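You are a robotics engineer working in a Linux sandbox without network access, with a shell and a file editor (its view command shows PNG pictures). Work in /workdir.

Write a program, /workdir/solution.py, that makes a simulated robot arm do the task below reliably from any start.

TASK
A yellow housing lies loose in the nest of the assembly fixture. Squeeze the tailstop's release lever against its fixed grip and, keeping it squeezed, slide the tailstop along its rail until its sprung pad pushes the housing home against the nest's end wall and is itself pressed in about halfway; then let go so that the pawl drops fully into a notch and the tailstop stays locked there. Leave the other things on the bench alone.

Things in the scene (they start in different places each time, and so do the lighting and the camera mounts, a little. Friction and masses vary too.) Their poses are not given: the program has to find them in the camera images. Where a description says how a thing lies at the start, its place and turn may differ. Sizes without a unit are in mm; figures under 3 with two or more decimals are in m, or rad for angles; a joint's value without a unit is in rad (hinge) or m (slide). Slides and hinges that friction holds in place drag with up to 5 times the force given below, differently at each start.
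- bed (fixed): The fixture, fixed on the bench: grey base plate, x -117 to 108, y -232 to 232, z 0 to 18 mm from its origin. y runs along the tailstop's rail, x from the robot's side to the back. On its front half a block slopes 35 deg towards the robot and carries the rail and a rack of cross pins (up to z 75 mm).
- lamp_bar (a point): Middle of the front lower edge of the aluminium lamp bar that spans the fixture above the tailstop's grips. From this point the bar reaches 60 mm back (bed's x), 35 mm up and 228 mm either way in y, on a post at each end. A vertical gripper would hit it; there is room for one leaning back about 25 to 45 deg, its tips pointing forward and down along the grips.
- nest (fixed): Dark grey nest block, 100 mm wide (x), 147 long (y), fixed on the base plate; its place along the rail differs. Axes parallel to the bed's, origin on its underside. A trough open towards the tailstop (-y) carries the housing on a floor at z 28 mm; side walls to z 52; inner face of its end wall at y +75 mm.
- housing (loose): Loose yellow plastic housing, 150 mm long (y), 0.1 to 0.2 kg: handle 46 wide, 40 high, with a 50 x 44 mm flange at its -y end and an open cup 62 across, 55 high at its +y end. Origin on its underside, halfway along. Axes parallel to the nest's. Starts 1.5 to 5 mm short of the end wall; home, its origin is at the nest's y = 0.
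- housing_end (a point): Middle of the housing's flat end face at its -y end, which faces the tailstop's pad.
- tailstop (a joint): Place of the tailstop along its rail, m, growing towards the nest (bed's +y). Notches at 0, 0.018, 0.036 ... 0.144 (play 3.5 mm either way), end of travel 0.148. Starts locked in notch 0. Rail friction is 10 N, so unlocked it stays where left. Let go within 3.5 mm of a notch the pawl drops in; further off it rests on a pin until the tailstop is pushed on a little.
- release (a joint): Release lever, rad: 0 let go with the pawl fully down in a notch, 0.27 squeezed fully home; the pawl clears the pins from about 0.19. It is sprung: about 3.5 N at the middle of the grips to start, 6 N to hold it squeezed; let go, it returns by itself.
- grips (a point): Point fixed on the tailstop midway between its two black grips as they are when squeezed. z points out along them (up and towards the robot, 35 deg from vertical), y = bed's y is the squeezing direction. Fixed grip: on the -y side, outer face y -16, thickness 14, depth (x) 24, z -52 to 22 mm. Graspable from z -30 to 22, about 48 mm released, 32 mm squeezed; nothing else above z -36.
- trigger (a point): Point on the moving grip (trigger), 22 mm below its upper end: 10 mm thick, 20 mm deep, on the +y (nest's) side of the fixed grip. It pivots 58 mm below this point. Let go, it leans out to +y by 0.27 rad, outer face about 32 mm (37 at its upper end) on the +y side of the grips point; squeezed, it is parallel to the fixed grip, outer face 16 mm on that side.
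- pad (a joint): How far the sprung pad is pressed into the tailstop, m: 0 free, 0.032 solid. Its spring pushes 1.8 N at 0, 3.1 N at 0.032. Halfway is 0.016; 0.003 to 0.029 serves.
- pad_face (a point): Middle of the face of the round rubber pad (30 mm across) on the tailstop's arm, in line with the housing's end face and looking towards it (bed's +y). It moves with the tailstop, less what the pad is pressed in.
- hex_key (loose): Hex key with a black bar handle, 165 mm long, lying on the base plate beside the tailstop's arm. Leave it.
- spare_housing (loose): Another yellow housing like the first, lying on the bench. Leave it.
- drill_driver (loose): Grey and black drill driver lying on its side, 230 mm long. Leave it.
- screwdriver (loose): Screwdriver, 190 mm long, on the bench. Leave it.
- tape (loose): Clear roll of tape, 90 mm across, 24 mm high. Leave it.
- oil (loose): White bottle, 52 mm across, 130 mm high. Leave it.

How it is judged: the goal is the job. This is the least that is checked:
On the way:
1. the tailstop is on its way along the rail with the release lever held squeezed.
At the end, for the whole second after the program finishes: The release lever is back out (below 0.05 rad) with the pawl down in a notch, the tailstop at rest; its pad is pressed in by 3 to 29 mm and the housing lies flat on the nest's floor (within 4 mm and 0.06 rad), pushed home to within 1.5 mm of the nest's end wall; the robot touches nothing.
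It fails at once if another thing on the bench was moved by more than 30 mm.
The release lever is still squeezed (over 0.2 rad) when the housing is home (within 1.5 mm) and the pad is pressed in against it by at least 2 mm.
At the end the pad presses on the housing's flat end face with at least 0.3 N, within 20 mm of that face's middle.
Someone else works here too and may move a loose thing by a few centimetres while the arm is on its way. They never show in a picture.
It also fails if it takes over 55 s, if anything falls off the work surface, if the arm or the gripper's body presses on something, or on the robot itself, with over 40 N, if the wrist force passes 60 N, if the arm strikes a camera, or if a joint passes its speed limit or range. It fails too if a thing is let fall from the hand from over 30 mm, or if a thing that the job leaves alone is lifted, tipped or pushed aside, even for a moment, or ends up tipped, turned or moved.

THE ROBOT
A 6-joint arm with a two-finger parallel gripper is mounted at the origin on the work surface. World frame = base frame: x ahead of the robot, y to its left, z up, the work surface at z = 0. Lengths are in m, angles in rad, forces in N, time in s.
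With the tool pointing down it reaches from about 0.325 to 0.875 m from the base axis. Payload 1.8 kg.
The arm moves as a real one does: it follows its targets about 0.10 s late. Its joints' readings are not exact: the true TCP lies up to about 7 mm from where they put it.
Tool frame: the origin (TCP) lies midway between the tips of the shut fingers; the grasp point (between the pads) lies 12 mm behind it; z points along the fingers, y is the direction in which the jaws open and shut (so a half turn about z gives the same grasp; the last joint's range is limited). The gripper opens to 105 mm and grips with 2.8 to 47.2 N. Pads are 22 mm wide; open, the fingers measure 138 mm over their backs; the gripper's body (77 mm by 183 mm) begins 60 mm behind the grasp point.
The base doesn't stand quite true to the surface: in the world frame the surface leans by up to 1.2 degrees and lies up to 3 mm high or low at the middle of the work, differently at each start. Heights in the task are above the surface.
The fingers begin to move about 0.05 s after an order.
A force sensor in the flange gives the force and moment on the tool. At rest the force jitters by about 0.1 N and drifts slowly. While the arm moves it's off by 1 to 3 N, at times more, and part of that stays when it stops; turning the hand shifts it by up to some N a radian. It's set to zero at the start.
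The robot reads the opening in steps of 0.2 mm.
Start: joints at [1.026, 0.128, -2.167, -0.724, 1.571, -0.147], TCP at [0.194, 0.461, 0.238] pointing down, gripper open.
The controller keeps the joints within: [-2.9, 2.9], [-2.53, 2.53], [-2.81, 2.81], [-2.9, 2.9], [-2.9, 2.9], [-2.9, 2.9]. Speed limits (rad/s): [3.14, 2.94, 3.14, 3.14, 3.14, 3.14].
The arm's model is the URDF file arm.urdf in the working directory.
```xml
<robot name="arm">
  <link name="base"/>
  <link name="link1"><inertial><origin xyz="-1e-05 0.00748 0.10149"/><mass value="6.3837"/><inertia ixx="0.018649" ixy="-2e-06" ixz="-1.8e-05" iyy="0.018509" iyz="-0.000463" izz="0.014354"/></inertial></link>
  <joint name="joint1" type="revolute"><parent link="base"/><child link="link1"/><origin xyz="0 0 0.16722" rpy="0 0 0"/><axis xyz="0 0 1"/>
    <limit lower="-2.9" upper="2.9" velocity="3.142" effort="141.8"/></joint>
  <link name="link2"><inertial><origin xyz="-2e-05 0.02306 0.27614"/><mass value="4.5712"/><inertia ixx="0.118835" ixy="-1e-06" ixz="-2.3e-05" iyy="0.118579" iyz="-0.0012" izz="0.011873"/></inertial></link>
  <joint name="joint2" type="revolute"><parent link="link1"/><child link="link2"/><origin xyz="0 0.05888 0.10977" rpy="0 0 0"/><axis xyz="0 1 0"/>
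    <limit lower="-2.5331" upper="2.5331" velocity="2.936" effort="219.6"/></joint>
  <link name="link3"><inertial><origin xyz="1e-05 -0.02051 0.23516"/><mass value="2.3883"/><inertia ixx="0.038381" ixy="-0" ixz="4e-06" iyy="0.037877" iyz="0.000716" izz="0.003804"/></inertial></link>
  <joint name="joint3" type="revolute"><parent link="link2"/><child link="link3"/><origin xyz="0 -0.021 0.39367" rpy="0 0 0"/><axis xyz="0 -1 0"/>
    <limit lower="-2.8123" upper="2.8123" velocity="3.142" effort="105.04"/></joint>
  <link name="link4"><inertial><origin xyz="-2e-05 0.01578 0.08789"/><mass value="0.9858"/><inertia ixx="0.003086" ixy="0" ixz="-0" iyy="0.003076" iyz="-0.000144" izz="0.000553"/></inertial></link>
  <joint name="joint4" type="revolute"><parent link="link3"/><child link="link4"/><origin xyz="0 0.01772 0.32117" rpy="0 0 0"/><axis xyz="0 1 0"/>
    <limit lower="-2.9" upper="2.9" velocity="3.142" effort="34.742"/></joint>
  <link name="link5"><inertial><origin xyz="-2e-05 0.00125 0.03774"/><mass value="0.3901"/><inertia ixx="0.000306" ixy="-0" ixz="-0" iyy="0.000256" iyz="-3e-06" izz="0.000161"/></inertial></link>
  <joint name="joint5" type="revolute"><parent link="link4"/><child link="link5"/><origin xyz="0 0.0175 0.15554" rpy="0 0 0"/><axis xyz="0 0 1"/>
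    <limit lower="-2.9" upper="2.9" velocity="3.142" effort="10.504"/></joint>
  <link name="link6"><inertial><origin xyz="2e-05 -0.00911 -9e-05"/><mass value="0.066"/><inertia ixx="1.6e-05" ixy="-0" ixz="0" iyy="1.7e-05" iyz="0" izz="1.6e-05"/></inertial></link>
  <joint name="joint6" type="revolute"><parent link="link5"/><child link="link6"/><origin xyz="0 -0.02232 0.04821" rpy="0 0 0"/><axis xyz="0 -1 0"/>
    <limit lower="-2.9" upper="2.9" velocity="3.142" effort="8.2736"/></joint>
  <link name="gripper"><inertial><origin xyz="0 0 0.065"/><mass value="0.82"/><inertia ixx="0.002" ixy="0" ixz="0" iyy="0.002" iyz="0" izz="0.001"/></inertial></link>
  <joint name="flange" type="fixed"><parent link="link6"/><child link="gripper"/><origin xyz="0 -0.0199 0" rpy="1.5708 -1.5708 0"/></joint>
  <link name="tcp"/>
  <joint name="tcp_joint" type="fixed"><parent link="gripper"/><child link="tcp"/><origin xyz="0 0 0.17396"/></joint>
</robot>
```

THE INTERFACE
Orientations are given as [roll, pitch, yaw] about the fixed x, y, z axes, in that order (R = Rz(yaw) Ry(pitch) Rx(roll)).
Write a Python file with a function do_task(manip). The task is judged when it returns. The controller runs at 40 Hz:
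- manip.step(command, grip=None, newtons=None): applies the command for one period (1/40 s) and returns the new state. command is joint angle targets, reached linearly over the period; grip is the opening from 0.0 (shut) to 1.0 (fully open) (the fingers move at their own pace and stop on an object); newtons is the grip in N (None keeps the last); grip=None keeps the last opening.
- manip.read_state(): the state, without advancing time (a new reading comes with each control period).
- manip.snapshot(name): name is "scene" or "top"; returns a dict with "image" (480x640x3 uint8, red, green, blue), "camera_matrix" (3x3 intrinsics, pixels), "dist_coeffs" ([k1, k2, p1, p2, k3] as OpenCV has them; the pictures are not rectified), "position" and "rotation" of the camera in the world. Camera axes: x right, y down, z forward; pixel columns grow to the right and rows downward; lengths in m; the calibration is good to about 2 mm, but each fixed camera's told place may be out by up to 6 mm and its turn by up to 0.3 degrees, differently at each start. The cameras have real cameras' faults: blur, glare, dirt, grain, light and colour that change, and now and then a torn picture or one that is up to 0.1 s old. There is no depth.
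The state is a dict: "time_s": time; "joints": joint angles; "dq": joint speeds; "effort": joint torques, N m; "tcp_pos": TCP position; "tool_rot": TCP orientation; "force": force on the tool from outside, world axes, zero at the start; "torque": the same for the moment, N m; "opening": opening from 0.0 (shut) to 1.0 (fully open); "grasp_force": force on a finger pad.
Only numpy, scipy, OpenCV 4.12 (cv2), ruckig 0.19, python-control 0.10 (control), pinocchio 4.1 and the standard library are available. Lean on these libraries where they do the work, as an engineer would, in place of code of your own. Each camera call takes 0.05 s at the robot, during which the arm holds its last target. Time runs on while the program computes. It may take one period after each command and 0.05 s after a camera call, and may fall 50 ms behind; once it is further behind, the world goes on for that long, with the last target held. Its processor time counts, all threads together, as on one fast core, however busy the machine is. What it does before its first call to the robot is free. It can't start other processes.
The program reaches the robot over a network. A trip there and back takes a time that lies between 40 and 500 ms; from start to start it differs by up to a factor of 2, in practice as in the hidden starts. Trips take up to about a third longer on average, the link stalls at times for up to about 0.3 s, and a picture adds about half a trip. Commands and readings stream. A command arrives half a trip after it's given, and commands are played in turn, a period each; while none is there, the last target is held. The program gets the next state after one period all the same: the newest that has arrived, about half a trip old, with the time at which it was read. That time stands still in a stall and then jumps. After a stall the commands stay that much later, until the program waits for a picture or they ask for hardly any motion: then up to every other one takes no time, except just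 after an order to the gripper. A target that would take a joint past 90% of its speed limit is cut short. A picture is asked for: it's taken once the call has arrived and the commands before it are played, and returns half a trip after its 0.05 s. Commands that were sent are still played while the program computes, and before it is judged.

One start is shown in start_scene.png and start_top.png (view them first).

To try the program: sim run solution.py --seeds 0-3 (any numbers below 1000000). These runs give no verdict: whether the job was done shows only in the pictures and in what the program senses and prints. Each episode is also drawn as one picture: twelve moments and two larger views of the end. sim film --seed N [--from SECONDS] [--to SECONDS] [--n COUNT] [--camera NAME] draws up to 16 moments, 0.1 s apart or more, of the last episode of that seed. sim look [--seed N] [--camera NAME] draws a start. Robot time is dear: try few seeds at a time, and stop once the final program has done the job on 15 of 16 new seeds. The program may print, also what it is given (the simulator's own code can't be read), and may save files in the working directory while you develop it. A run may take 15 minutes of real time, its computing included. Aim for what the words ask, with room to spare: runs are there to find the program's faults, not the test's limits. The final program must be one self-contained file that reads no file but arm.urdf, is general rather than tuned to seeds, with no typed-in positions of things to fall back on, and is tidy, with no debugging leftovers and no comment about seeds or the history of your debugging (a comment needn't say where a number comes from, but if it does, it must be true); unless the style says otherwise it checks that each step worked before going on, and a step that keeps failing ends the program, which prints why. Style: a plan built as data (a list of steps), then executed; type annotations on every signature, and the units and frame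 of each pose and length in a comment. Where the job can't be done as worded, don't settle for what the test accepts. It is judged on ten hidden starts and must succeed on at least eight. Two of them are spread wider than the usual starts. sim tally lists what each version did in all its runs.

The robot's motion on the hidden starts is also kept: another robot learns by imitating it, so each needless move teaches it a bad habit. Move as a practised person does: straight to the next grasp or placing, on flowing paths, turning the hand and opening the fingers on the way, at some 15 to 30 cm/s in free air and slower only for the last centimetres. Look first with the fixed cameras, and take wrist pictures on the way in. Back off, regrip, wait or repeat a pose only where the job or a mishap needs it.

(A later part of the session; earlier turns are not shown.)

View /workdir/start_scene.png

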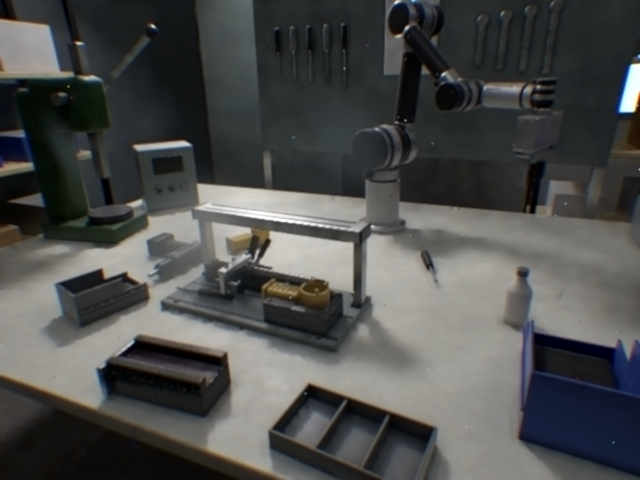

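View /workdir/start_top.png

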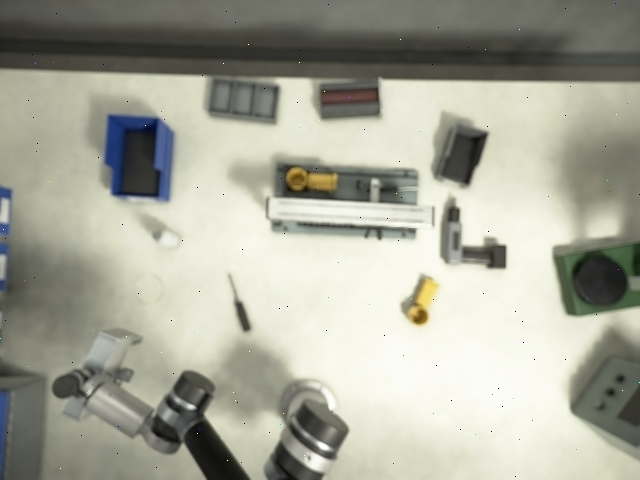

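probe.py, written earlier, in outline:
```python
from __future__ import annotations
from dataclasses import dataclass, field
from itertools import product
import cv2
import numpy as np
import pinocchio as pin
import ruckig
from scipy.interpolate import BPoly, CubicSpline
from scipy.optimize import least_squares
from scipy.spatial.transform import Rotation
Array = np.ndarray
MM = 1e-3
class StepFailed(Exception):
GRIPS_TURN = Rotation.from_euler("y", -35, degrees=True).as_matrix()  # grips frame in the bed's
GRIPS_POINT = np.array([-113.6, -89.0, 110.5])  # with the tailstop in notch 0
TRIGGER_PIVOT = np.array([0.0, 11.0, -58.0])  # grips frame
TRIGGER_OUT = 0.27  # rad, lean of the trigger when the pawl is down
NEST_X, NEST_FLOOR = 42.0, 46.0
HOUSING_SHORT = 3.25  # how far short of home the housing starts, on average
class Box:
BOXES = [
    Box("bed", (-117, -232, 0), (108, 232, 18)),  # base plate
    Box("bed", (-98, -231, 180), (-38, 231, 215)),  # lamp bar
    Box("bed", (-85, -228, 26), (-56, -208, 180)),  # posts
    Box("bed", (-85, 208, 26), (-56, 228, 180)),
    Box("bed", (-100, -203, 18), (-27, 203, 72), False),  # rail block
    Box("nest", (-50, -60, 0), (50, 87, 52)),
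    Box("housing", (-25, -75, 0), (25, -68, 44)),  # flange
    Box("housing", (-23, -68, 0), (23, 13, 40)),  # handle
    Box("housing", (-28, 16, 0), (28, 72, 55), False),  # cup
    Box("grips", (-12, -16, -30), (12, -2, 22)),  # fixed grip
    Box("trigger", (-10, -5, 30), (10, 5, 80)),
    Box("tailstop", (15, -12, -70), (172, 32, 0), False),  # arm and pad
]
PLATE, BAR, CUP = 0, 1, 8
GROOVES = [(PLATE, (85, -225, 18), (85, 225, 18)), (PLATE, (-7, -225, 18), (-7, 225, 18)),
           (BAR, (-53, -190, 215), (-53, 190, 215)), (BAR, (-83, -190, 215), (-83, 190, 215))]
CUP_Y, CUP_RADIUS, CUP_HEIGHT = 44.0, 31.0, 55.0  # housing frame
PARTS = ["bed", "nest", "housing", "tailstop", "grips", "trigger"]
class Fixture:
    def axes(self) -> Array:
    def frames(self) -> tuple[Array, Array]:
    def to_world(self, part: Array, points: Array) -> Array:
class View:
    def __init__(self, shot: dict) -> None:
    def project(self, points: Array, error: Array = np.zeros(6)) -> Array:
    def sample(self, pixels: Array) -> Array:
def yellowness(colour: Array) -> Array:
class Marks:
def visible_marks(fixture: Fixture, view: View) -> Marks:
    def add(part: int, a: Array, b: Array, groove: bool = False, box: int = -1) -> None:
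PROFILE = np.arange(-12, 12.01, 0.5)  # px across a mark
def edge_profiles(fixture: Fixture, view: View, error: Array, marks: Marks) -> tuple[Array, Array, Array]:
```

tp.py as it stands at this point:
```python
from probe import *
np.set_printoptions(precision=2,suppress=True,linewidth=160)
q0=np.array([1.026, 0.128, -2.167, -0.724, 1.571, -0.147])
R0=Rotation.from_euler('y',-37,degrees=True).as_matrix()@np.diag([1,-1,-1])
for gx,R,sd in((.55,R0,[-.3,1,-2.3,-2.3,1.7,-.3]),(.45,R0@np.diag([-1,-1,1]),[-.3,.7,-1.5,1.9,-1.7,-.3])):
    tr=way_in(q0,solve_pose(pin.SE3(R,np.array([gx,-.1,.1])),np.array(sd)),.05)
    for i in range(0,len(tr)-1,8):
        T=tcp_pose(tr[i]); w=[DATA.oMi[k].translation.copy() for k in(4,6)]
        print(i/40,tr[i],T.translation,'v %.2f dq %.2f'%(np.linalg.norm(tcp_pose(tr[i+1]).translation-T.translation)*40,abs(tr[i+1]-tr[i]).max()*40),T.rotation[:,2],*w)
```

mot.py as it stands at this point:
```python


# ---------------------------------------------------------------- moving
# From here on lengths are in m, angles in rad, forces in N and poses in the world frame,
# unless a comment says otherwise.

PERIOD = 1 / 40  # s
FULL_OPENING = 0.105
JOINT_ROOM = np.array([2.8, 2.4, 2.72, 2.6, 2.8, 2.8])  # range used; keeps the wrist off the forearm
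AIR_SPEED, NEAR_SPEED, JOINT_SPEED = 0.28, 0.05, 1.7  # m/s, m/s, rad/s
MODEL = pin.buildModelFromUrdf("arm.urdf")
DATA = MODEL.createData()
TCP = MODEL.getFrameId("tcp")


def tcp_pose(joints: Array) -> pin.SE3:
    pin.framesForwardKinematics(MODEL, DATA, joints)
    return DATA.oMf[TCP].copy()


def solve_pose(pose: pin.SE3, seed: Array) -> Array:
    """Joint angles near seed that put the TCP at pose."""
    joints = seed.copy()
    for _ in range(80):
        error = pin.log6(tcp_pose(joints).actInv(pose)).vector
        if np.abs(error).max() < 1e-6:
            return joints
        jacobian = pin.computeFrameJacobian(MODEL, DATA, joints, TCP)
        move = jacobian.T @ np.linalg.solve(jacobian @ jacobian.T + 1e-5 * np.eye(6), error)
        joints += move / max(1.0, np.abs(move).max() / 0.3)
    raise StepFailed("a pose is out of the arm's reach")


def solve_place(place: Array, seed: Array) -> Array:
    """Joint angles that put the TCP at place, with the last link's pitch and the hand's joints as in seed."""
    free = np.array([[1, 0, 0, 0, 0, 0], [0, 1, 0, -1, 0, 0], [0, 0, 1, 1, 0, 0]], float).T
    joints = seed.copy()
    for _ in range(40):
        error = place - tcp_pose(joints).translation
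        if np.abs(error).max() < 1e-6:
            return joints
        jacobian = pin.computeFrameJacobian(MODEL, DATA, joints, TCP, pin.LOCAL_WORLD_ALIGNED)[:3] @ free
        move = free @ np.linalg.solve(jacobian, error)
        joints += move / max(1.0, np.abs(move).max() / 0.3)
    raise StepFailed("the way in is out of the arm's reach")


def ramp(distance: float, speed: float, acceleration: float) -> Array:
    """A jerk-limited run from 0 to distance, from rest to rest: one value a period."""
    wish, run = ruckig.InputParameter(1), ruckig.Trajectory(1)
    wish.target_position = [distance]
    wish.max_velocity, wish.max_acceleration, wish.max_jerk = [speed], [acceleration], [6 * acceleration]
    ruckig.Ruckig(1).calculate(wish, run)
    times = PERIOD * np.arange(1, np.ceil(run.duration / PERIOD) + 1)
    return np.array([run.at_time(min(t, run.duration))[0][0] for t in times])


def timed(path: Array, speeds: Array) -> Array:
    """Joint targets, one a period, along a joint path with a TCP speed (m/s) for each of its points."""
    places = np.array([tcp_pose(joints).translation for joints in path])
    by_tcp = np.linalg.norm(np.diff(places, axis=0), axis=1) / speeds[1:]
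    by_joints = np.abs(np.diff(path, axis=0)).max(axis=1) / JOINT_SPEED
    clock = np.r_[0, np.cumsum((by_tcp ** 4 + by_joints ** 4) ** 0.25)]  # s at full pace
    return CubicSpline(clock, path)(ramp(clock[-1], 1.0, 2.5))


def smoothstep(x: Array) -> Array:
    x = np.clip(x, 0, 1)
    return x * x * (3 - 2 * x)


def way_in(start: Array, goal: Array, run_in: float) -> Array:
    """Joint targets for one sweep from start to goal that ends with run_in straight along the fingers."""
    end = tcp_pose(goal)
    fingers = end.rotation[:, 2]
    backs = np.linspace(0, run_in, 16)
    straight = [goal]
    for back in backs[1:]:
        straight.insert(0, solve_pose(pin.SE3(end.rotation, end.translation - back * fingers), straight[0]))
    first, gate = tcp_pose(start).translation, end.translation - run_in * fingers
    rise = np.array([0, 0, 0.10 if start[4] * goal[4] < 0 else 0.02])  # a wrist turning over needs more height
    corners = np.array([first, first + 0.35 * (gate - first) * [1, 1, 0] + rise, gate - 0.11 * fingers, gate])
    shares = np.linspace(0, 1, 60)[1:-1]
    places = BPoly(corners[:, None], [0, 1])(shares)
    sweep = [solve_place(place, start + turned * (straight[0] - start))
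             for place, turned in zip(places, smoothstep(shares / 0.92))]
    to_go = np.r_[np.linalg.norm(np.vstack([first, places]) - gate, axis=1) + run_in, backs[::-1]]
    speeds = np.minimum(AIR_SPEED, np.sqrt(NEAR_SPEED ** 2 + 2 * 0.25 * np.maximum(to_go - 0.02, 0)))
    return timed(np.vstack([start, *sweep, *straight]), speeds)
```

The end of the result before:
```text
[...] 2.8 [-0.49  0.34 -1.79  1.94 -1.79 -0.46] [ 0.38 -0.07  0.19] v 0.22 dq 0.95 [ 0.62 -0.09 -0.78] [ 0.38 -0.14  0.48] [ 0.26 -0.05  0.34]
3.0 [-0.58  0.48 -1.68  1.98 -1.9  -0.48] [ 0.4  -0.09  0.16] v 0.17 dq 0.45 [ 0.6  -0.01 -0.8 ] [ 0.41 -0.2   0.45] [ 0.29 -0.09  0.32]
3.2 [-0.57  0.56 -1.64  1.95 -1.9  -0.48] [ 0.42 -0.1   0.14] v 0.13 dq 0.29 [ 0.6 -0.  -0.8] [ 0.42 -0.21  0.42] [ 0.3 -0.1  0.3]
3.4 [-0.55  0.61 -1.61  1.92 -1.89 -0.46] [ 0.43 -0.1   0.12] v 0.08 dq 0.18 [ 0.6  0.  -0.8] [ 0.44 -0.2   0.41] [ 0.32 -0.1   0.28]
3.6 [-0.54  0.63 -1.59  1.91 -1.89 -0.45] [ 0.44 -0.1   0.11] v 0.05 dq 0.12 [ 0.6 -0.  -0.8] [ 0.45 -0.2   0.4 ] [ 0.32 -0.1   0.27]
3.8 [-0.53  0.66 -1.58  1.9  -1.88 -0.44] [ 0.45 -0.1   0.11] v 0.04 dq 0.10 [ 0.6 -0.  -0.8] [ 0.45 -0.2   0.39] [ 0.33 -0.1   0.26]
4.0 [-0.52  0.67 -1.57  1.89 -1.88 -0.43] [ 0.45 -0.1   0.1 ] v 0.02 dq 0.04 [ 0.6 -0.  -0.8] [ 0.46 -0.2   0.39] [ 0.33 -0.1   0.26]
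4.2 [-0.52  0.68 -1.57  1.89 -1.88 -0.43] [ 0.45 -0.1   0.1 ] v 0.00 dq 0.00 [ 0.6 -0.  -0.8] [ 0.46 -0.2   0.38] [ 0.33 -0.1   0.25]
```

```bash
cd /workdir; python3 - <<'E'
s=open('mot.py').read()
s=s.replace("""    rise = np.array([0, 0, 0.10 if start[4] * goal[4] < 0 else 0.02])  # a wrist turning over needs more height
    corners = np.array([first, first + 0.35 * (gate - first) * [1, 1, 0] + rise, gate - 0.11 * fingers, gate])
""","""    if start[4] * goal[4] < 0:  # a wrist that turns over needs height
        lead = 0.35 * (gate - first) * [1, 1, 0] + [0.02, 0, 0.10]
    else:  # swing round the base, so that the elbow need not fold up
        lead = 0.4 * np.cross(first, [0, 0, 1]) + [0, 0, 0.06]
    corners = np.array([first, first + lead, gate - 0.08 * fingers, gate])
""")
open('mot.py','w').write(s)
E
cat vis.py mot.py probe_tail.py > probe.py
cat > tp.py <<'E'
from probe import *
import itertools
np.set_printoptions(precision=2,suppress=True,linewidth=160)
q0=np.array([1.026, 0.128, -2.167, -0.724, 1.571, -0.147])
H=np.array([[x,y,z] for x in(-.0385,.0385) for y in np.linspace(-.092,.092,5) for z in (-.072,-.12,-.17)]+[[x,y,z] for x in(-.012,.012) for y in(-.069,-.052,.052,.069) for z in(0,-.03,-.06)])
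for bx,by,yaw in itertools.product((.52,.56,.6,.64,.68,.74),(-.15,.2),(-14,14)):
    fx=Fixture(np.array([bx,by,0]),np.radians([0,0,yaw]),100,100); A=fx.axes; G=fx.frames()[1][4]
    R0=A@Rotation.from_euler('y',-37,degrees=True).as_matrix()@np.diag([1,-1,-1]); o=[]
    for R,sd in((R0,[-.3,1,-2.3,-2.3,1.7,-.3]),(R0@np.diag([-1,-1,1]),[-.3,.7,-1.5,1.9,-1.7,-.3])):
      try:
        tr=way_in(q0,solve_pose(pin.SE3(R,G+.01*R[:,2]),np.array(sd)),.05); c=[]
        for q in tr:
            T=tcp_pose(q); P=(H@T.rotation.T+T.translation-fx.origin)@A*1e3
            c.append(min(np.linalg.norm(np.maximum(np.maximum(b.lo-P,P-b.hi),0),axis=1).min() for b in BOXES[:5]))
        o.append('%s j3 %.2f %.2f j4 %.2f clr %.0f end %.0f T %.1f'%((abs(tr)<JOINT_ROOM).all(),tr[:,2].min(),tr[:,2].max(),abs(tr[:,3]).max(),min(c[:-35]),c[-1],len(tr)/40))
      except StepFailed as e: o.append('no')
    print(bx,by,yaw,o)
E
python3 tp.py; sim run probe.py --seeds 3-4
```

```text
0.52 -0.15 -14 ['no', 'True j3 -2.51 -1.61 j4 1.97 clr 41 end 22 T 4.5']
0.52 -0.15 14 ['False j3 -2.82 -2.16 j4 2.09 clr 5 end 22 T 4.4', 'True j3 -2.42 -1.05 j4 2.43 clr 15 end 22 T 4.7']
0.52 0.2 -14 ['False j3 -2.90 -2.16 j4 3.07 clr 41 end 22 T 3.5', 'True j3 -2.17 -1.63 j4 1.99 clr 41 end 22 T 3.6']
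0.52 0.2 14 ['False j3 -2.95 -2.16 j4 3.28 clr 29 end 22 T 3.7', 'True j3 -2.26 -1.65 j4 1.92 clr 42 end 22 T 3.9']
0.56 -0.15 -14 ['False j3 -3.06 -2.16 j4 3.04 clr 42 end 22 T 4.5', 'True j3 -2.45 -1.48 j4 2.00 clr 41 end 22 T 4.5']
0.56 -0.15 14 ['False j3 -2.77 -2.16 j4 2.04 clr 15 end 22 T 4.5', 'True j3 -2.37 -0.88 j4 2.48 clr 27 end 22 T 4.8']
0.56 0.2 -14 ['False j3 -2.79 -2.16 j4 2.80 clr 41 end 22 T 3.4', 'True j3 -2.17 -1.49 j4 2.03 clr 42 end 22 T 3.6']
0.56 0.2 14 ['False j3 -2.83 -2.16 j4 2.90 clr 42 end 22 T 3.6', 'True j3 -2.20 -1.50 j4 1.97 clr 41 end 22 T 3.9']
0.6 -0.15 -14 ['False j3 -2.92 -2.16 j4 2.71 clr 42 end 22 T 4.3', 'True j3 -2.38 -1.33 j4 2.05 clr 41 end 22 T 4.5']
0.6 -0.15 14 ['True j3 -2.71 -2.16 j4 1.98 clr 30 end 22 T 4.5', 'True j3 -2.32 -0.65 j4 2.55 clr 39 end 22 T 4.8']
0.6 0.2 -14 ['False j3 -2.69 -2.16 j4 2.61 clr 42 end 22 T 3.3', 'True j3 -2.17 -1.34 j4 2.09 clr 42 end 22 T 3.7']
0.6 0.2 14 ['False j3 -2.72 -2.16 j4 2.66 clr 41 end 22 T 3.5', 'True j3 -2.17 -1.32 j4 2.04 clr 42 end 22 T 4.0']
0.64 -0.15 -14 ['False j3 -2.82 -2.16 j4 2.52 clr 41 end 22 T 4.3', 'True j3 -2.30 -1.16 j4 2.10 clr 42 end 22 T 4.5']
0.64 -0.15 14 ['True j3 -2.65 -2.16 j4 1.91 clr 41 end 22 T 4.5', 'False j3 -2.26 -0.27 j4 2.71 clr 42 end 22 T 4.9']
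0.64 0.2 -14 ['True j3 -2.60 -2.16 j4 2.46 clr 41 end 22 T 3.3', 'True j3 -2.17 -1.17 j4 2.15 clr 41 end 22 T 3.8']
0.64 0.2 14 ['True j3 -2.63 -2.16 j4 2.47 clr 41 end 22 T 3.5', 'True j3 -2.17 -1.13 j4 2.11 clr 40 end 22 T 4.0']
0.68 -0.15 -14 ['False j3 -2.74 -2.16 j4 2.38 clr 41 end 22 T 4.3', 'True j3 -2.23 -0.96 j4 2.18 clr 42 end 22 T 4.5']
0.68 -0.15 14 ['True j3 -2.60 -2.06 j4 1.85 clr 41 end 22 T 4.6', 'no']
0.68 0.2 -14 ['True j3 -2.51 -2.16 j4 2.33 clr 41 end 22 T 3.4', 'True j3 -2.17 -0.97 j4 2.23 clr 42 end 22 T 3.8']
0.68 0.2 14 ['True j3 -2.54 -2.16 j4 2.32 clr 41 end 22 T 3.6', 'True j3 -2.17 -0.90 j4 2.21 clr 41 end 22 T 4.1']
0.74 -0.15 -14 ['True j3 -2.62 -2.07 j4 2.20 clr 41 end 22 T 4.4', 'True j3 -2.18 -0.54 j4 2.39 clr 41 end 22 T 4.7']
0.74 -0.15 14 ['True j3 -2.52 -1.87 j4 1.74 clr 41 end 22 T 4.7', 'no']
0.74 0.2 -14 ['True j3 -2.40 -2.09 j4 2.15 clr 41 end 22 T 3.5', 'True j3 -2.17 -0.54 j4 2.41 clr 42 end 22 T 3.9']
0.74 0.2 14 ['True j3 -2.43 -2.03 j4 2.13 clr 42 end 22 T 3.7', 'True j3 -2.17 -0.35 j4 2.49 clr 41 end 22 T 4.2']
seed 3: ran (24.36 s, 0.19 s of it while the program computed)
  peaks (forces smoothed over 0.04 s; joint_speed as a share of its limit): {'wrist_N': 49.99, 'joint_speed': 0.5}
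  printed:
    556_-8 Fixture(origin=array([ 0.56, -0.01, -0.  ]), turn=array([-0.  , -0.03,  0.04]), nest_y=np.float64(108.96649532051399), housing_y=np.float64(105.45722146016776), travel=0.0, lean=0.27) [0.6807228915662651, 0.8327868852459016] 0.5917
    [-0.55  0.67 -1.6   1.85 -1.92 -0.48] 4.275
    w 0.031882687927107065 fy 0.12486068760350769 5.988094434142113
    w 0.031882687927107065 fy 0.33268028595551197 5.988267660140991
    notch 4
seed 4: ran (25.45 s, 0.17 s of it while the program computed)
  peaks (forces smoothed over 0.04 s; joint_speed as a share of its limit): {'wrist_N': 43.91, 'joint_speed': 0.49}
  printed:
    663_-34 Fixture(origin=array([ 0.66, -0.03,  0.  ]), turn=array([-0.  , -0.01, -0.17]), nest_y=np.float64(106.4049079203259), housing_y=np.float64(102.81218580275387), travel=0.0, lean=0.27) [0.7638888888888888, 0.7407407407407407] 0.7333
    [-0.37  0.83 -1.21  2.03 -1.69 -0.16] 4.275
    w 0.03325398633257403 fy -2.4721038433075497 5.955043137073517
    w 0.03342539863325741 fy -2.944708005159556 5.985304266214371
    notch 4
seed 3 drawn, picture: /workdir/pics/film_8_3.png
seed 4 drawn, picture: /workdir/pics/film_8_4.png
2 run
```

```bash
cd /workdir; cat > pl.py <<'E'
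import sys,pickle,numpy as np,matplotlib; matplotlib.use('Agg'); import matplotlib.pyplot as P
from scipy.spatial.transform import Rotation as Ro
fs=sys.argv[1:]; fig,ax=P.subplots(4,len(fs),figsize=(9*len(fs),13),squeeze=False,sharex='col')
for c,f in enumerate(fs):
    D=pickle.load(open(f,'rb')); L=D['log']; A=D['A']; Ag=A@Ro.from_euler('y',-35,degrees=True).as_matrix()
    i0=max(i for i,l in enumerate(L[:260]) if l['ph']==L[0]['ph'])-40; L=L[i0:]
    g=lambda k:np.array([l[k] for l in L]); t=np.arange(len(L))/40
    pos=(g('tcp_pos')-D['G'])@Ag*1e3; cmd=(g('cmd')-D['G'])@Ag*1e3
    ax[0,c].plot(t,g('force')@Ag); ax[0,c].set_title(f)
    ax[1,c].plot(t,pos[:,1],t,cmd[:,1]); ax[2,c].plot(t,np.clip(pos-cmd,-4,4)); ax[3,c].plot(t,g('opening')*105,t,g('grasp_force'))
    for i in range(1,len(L)):
        if L[i]['ph']!=L[i-1]['ph']:
            for a in ax[:,c]: a.axvline(t[i],c='k',lw=.4)
            ax[3,c].text(t[i],80,L[i]['ph'],rotation=90)
    for a in ax[:,c]: a.grid()
P.tight_layout(); P.savefig('pics/pl.png',dpi=95)
E
python3 pl.py data/run_556_-8.pkl data/run_663_-34.pkl
```

View /workdir/pics/pl.png

View /workdir/pics/film_8_3.png

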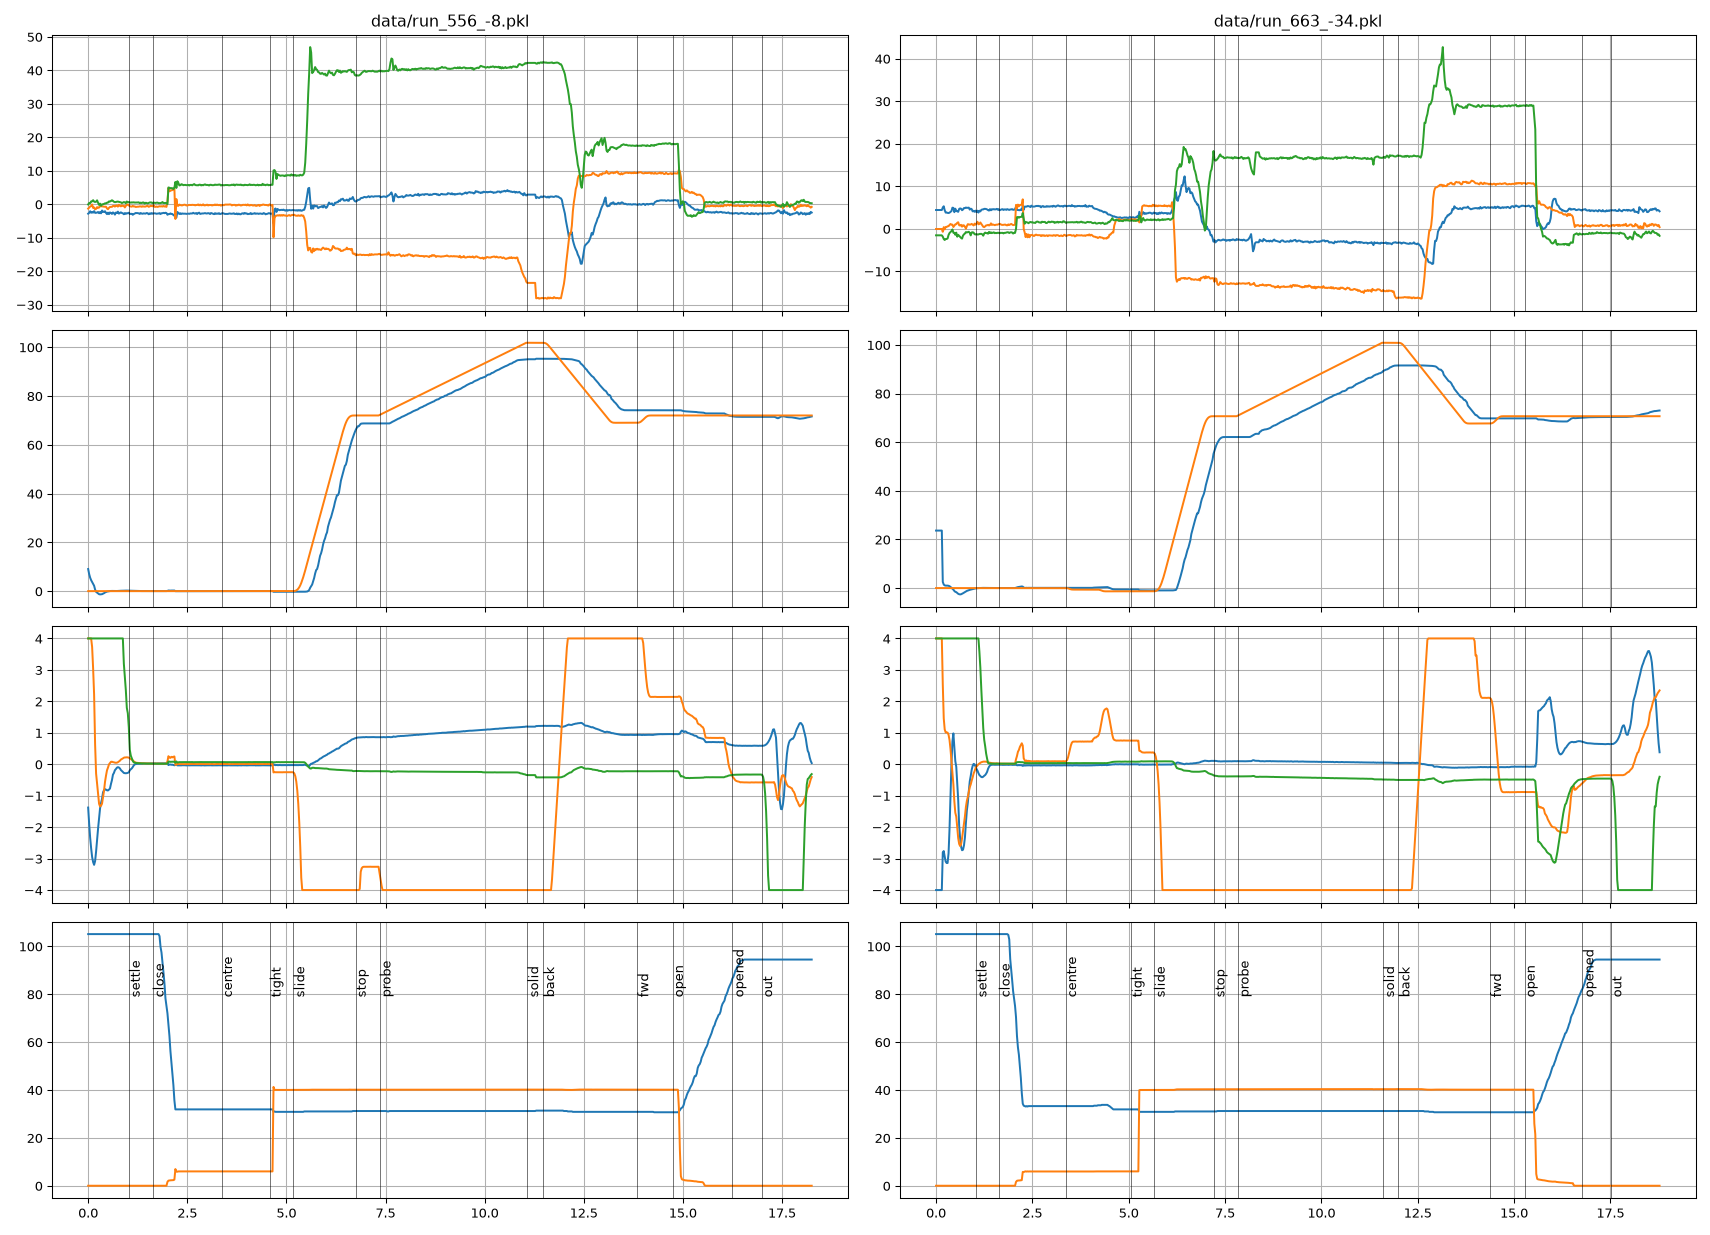

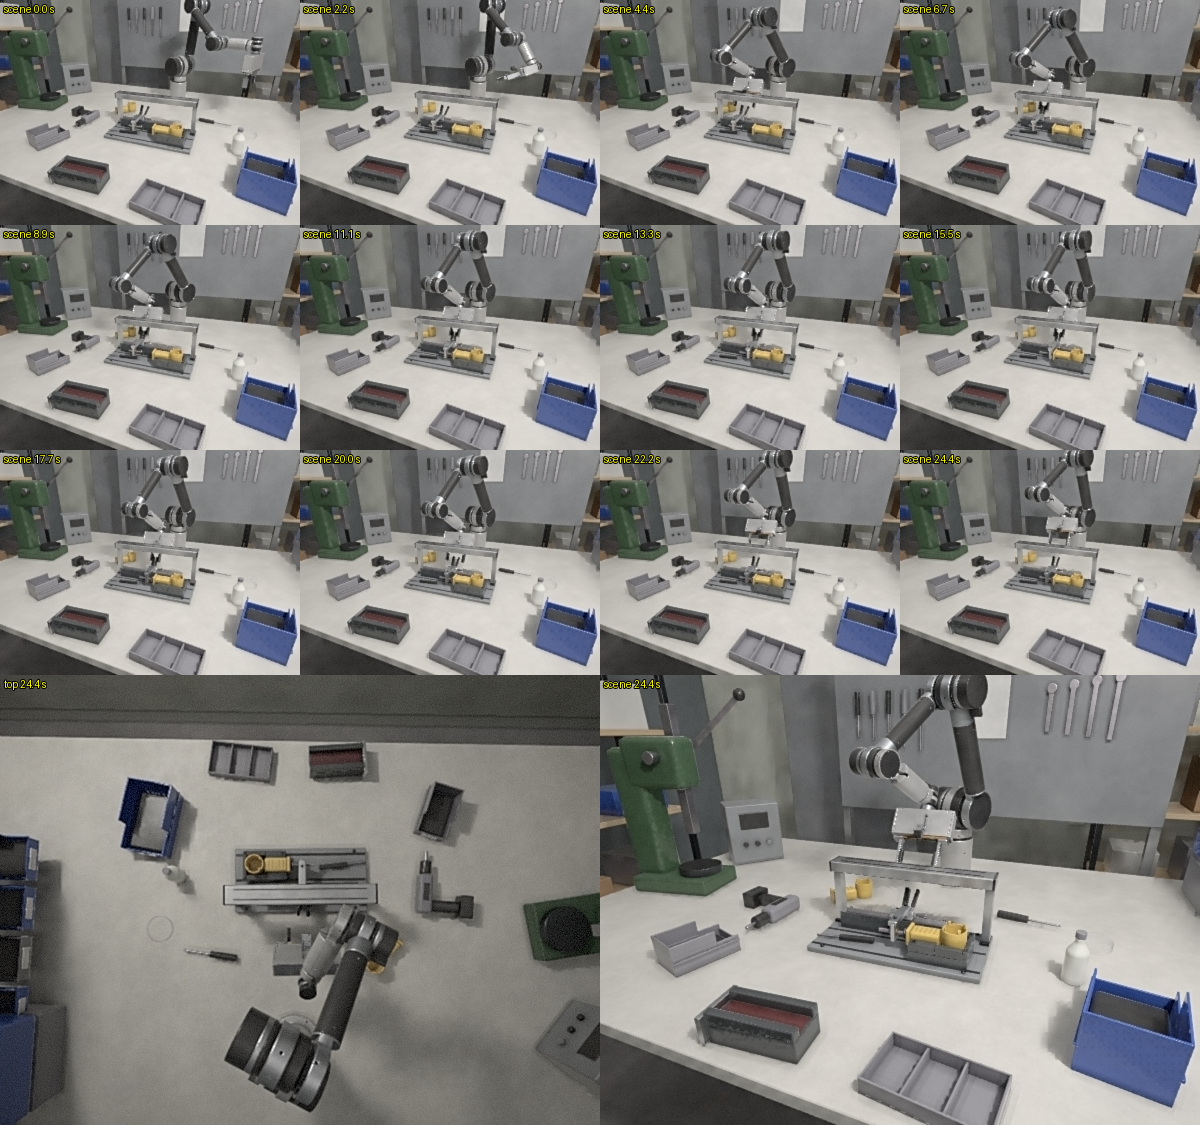

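```bash
cd /workdir; cat > pj.py <<'E'
import sys,pickle,numpy as np,matplotlib; matplotlib.use('Agg'); import matplotlib.pyplot as P
from probe import *
fs=sys.argv[1:]; fig,ax=P.subplots(7,len(fs),figsize=(9*len(fs),17),squeeze=False,sharex='col')
for c,f in enumerate(fs):
    D=pickle.load(open(f,'rb')); L=D['log']; A=D['A']; Ag=A@GRIPS_TURN
    i0=max(i for i,l in enumerate(L[:260]) if l['ph']==L[0]['ph'])-40; L=L[i0:]
    g=lambda k:np.array([l[k] for l in L]); t=np.arange(len(L))/40
    q=g('joints'); F=g('force')-g('force')[58]; M=g('torque')-g('torque')[58]; ext=[];gr=[]
    for i in range(len(L)):
        J=pin.computeFrameJacobian(MODEL,DATA,q[i],MODEL.getFrameId('gripper'),pin.LOCAL_WORLD_ALIGNED); ext.append(J.T@np.r_[F[i],M[i]]); gr.append(pin.computeGeneralizedGravity(MODEL,DATA,q[i]).copy())
    ext=np.array(ext); ef=g('effort')-gr; lag=10
    e=(np.roll(g('q'),lag,0)-q)*1e3
    for j in range(6):
        ax[j,c].plot(t,-ext[:,j],t,ef[:,j]); b=ax[j,c].twinx(); m=max(np.percentile(abs(e[:,j]),90)*1.3,.5); b.plot(t,e[:,j],'g'); b.set_ylim(-m,m); m=abs(ef[:,j]).max(); ax[j,c].set_ylim(-m,m); ax[j,c].grid()
    ax[6,c].plot(t,M@Ag); ax[6,c].grid()
P.tight_layout(); P.savefig('pics/pl.png',dpi=95)
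E
python3 pj.py data/run_556_-8.pkl data/run_663_-34.pkl
```

View /workdir/pics/pl.png

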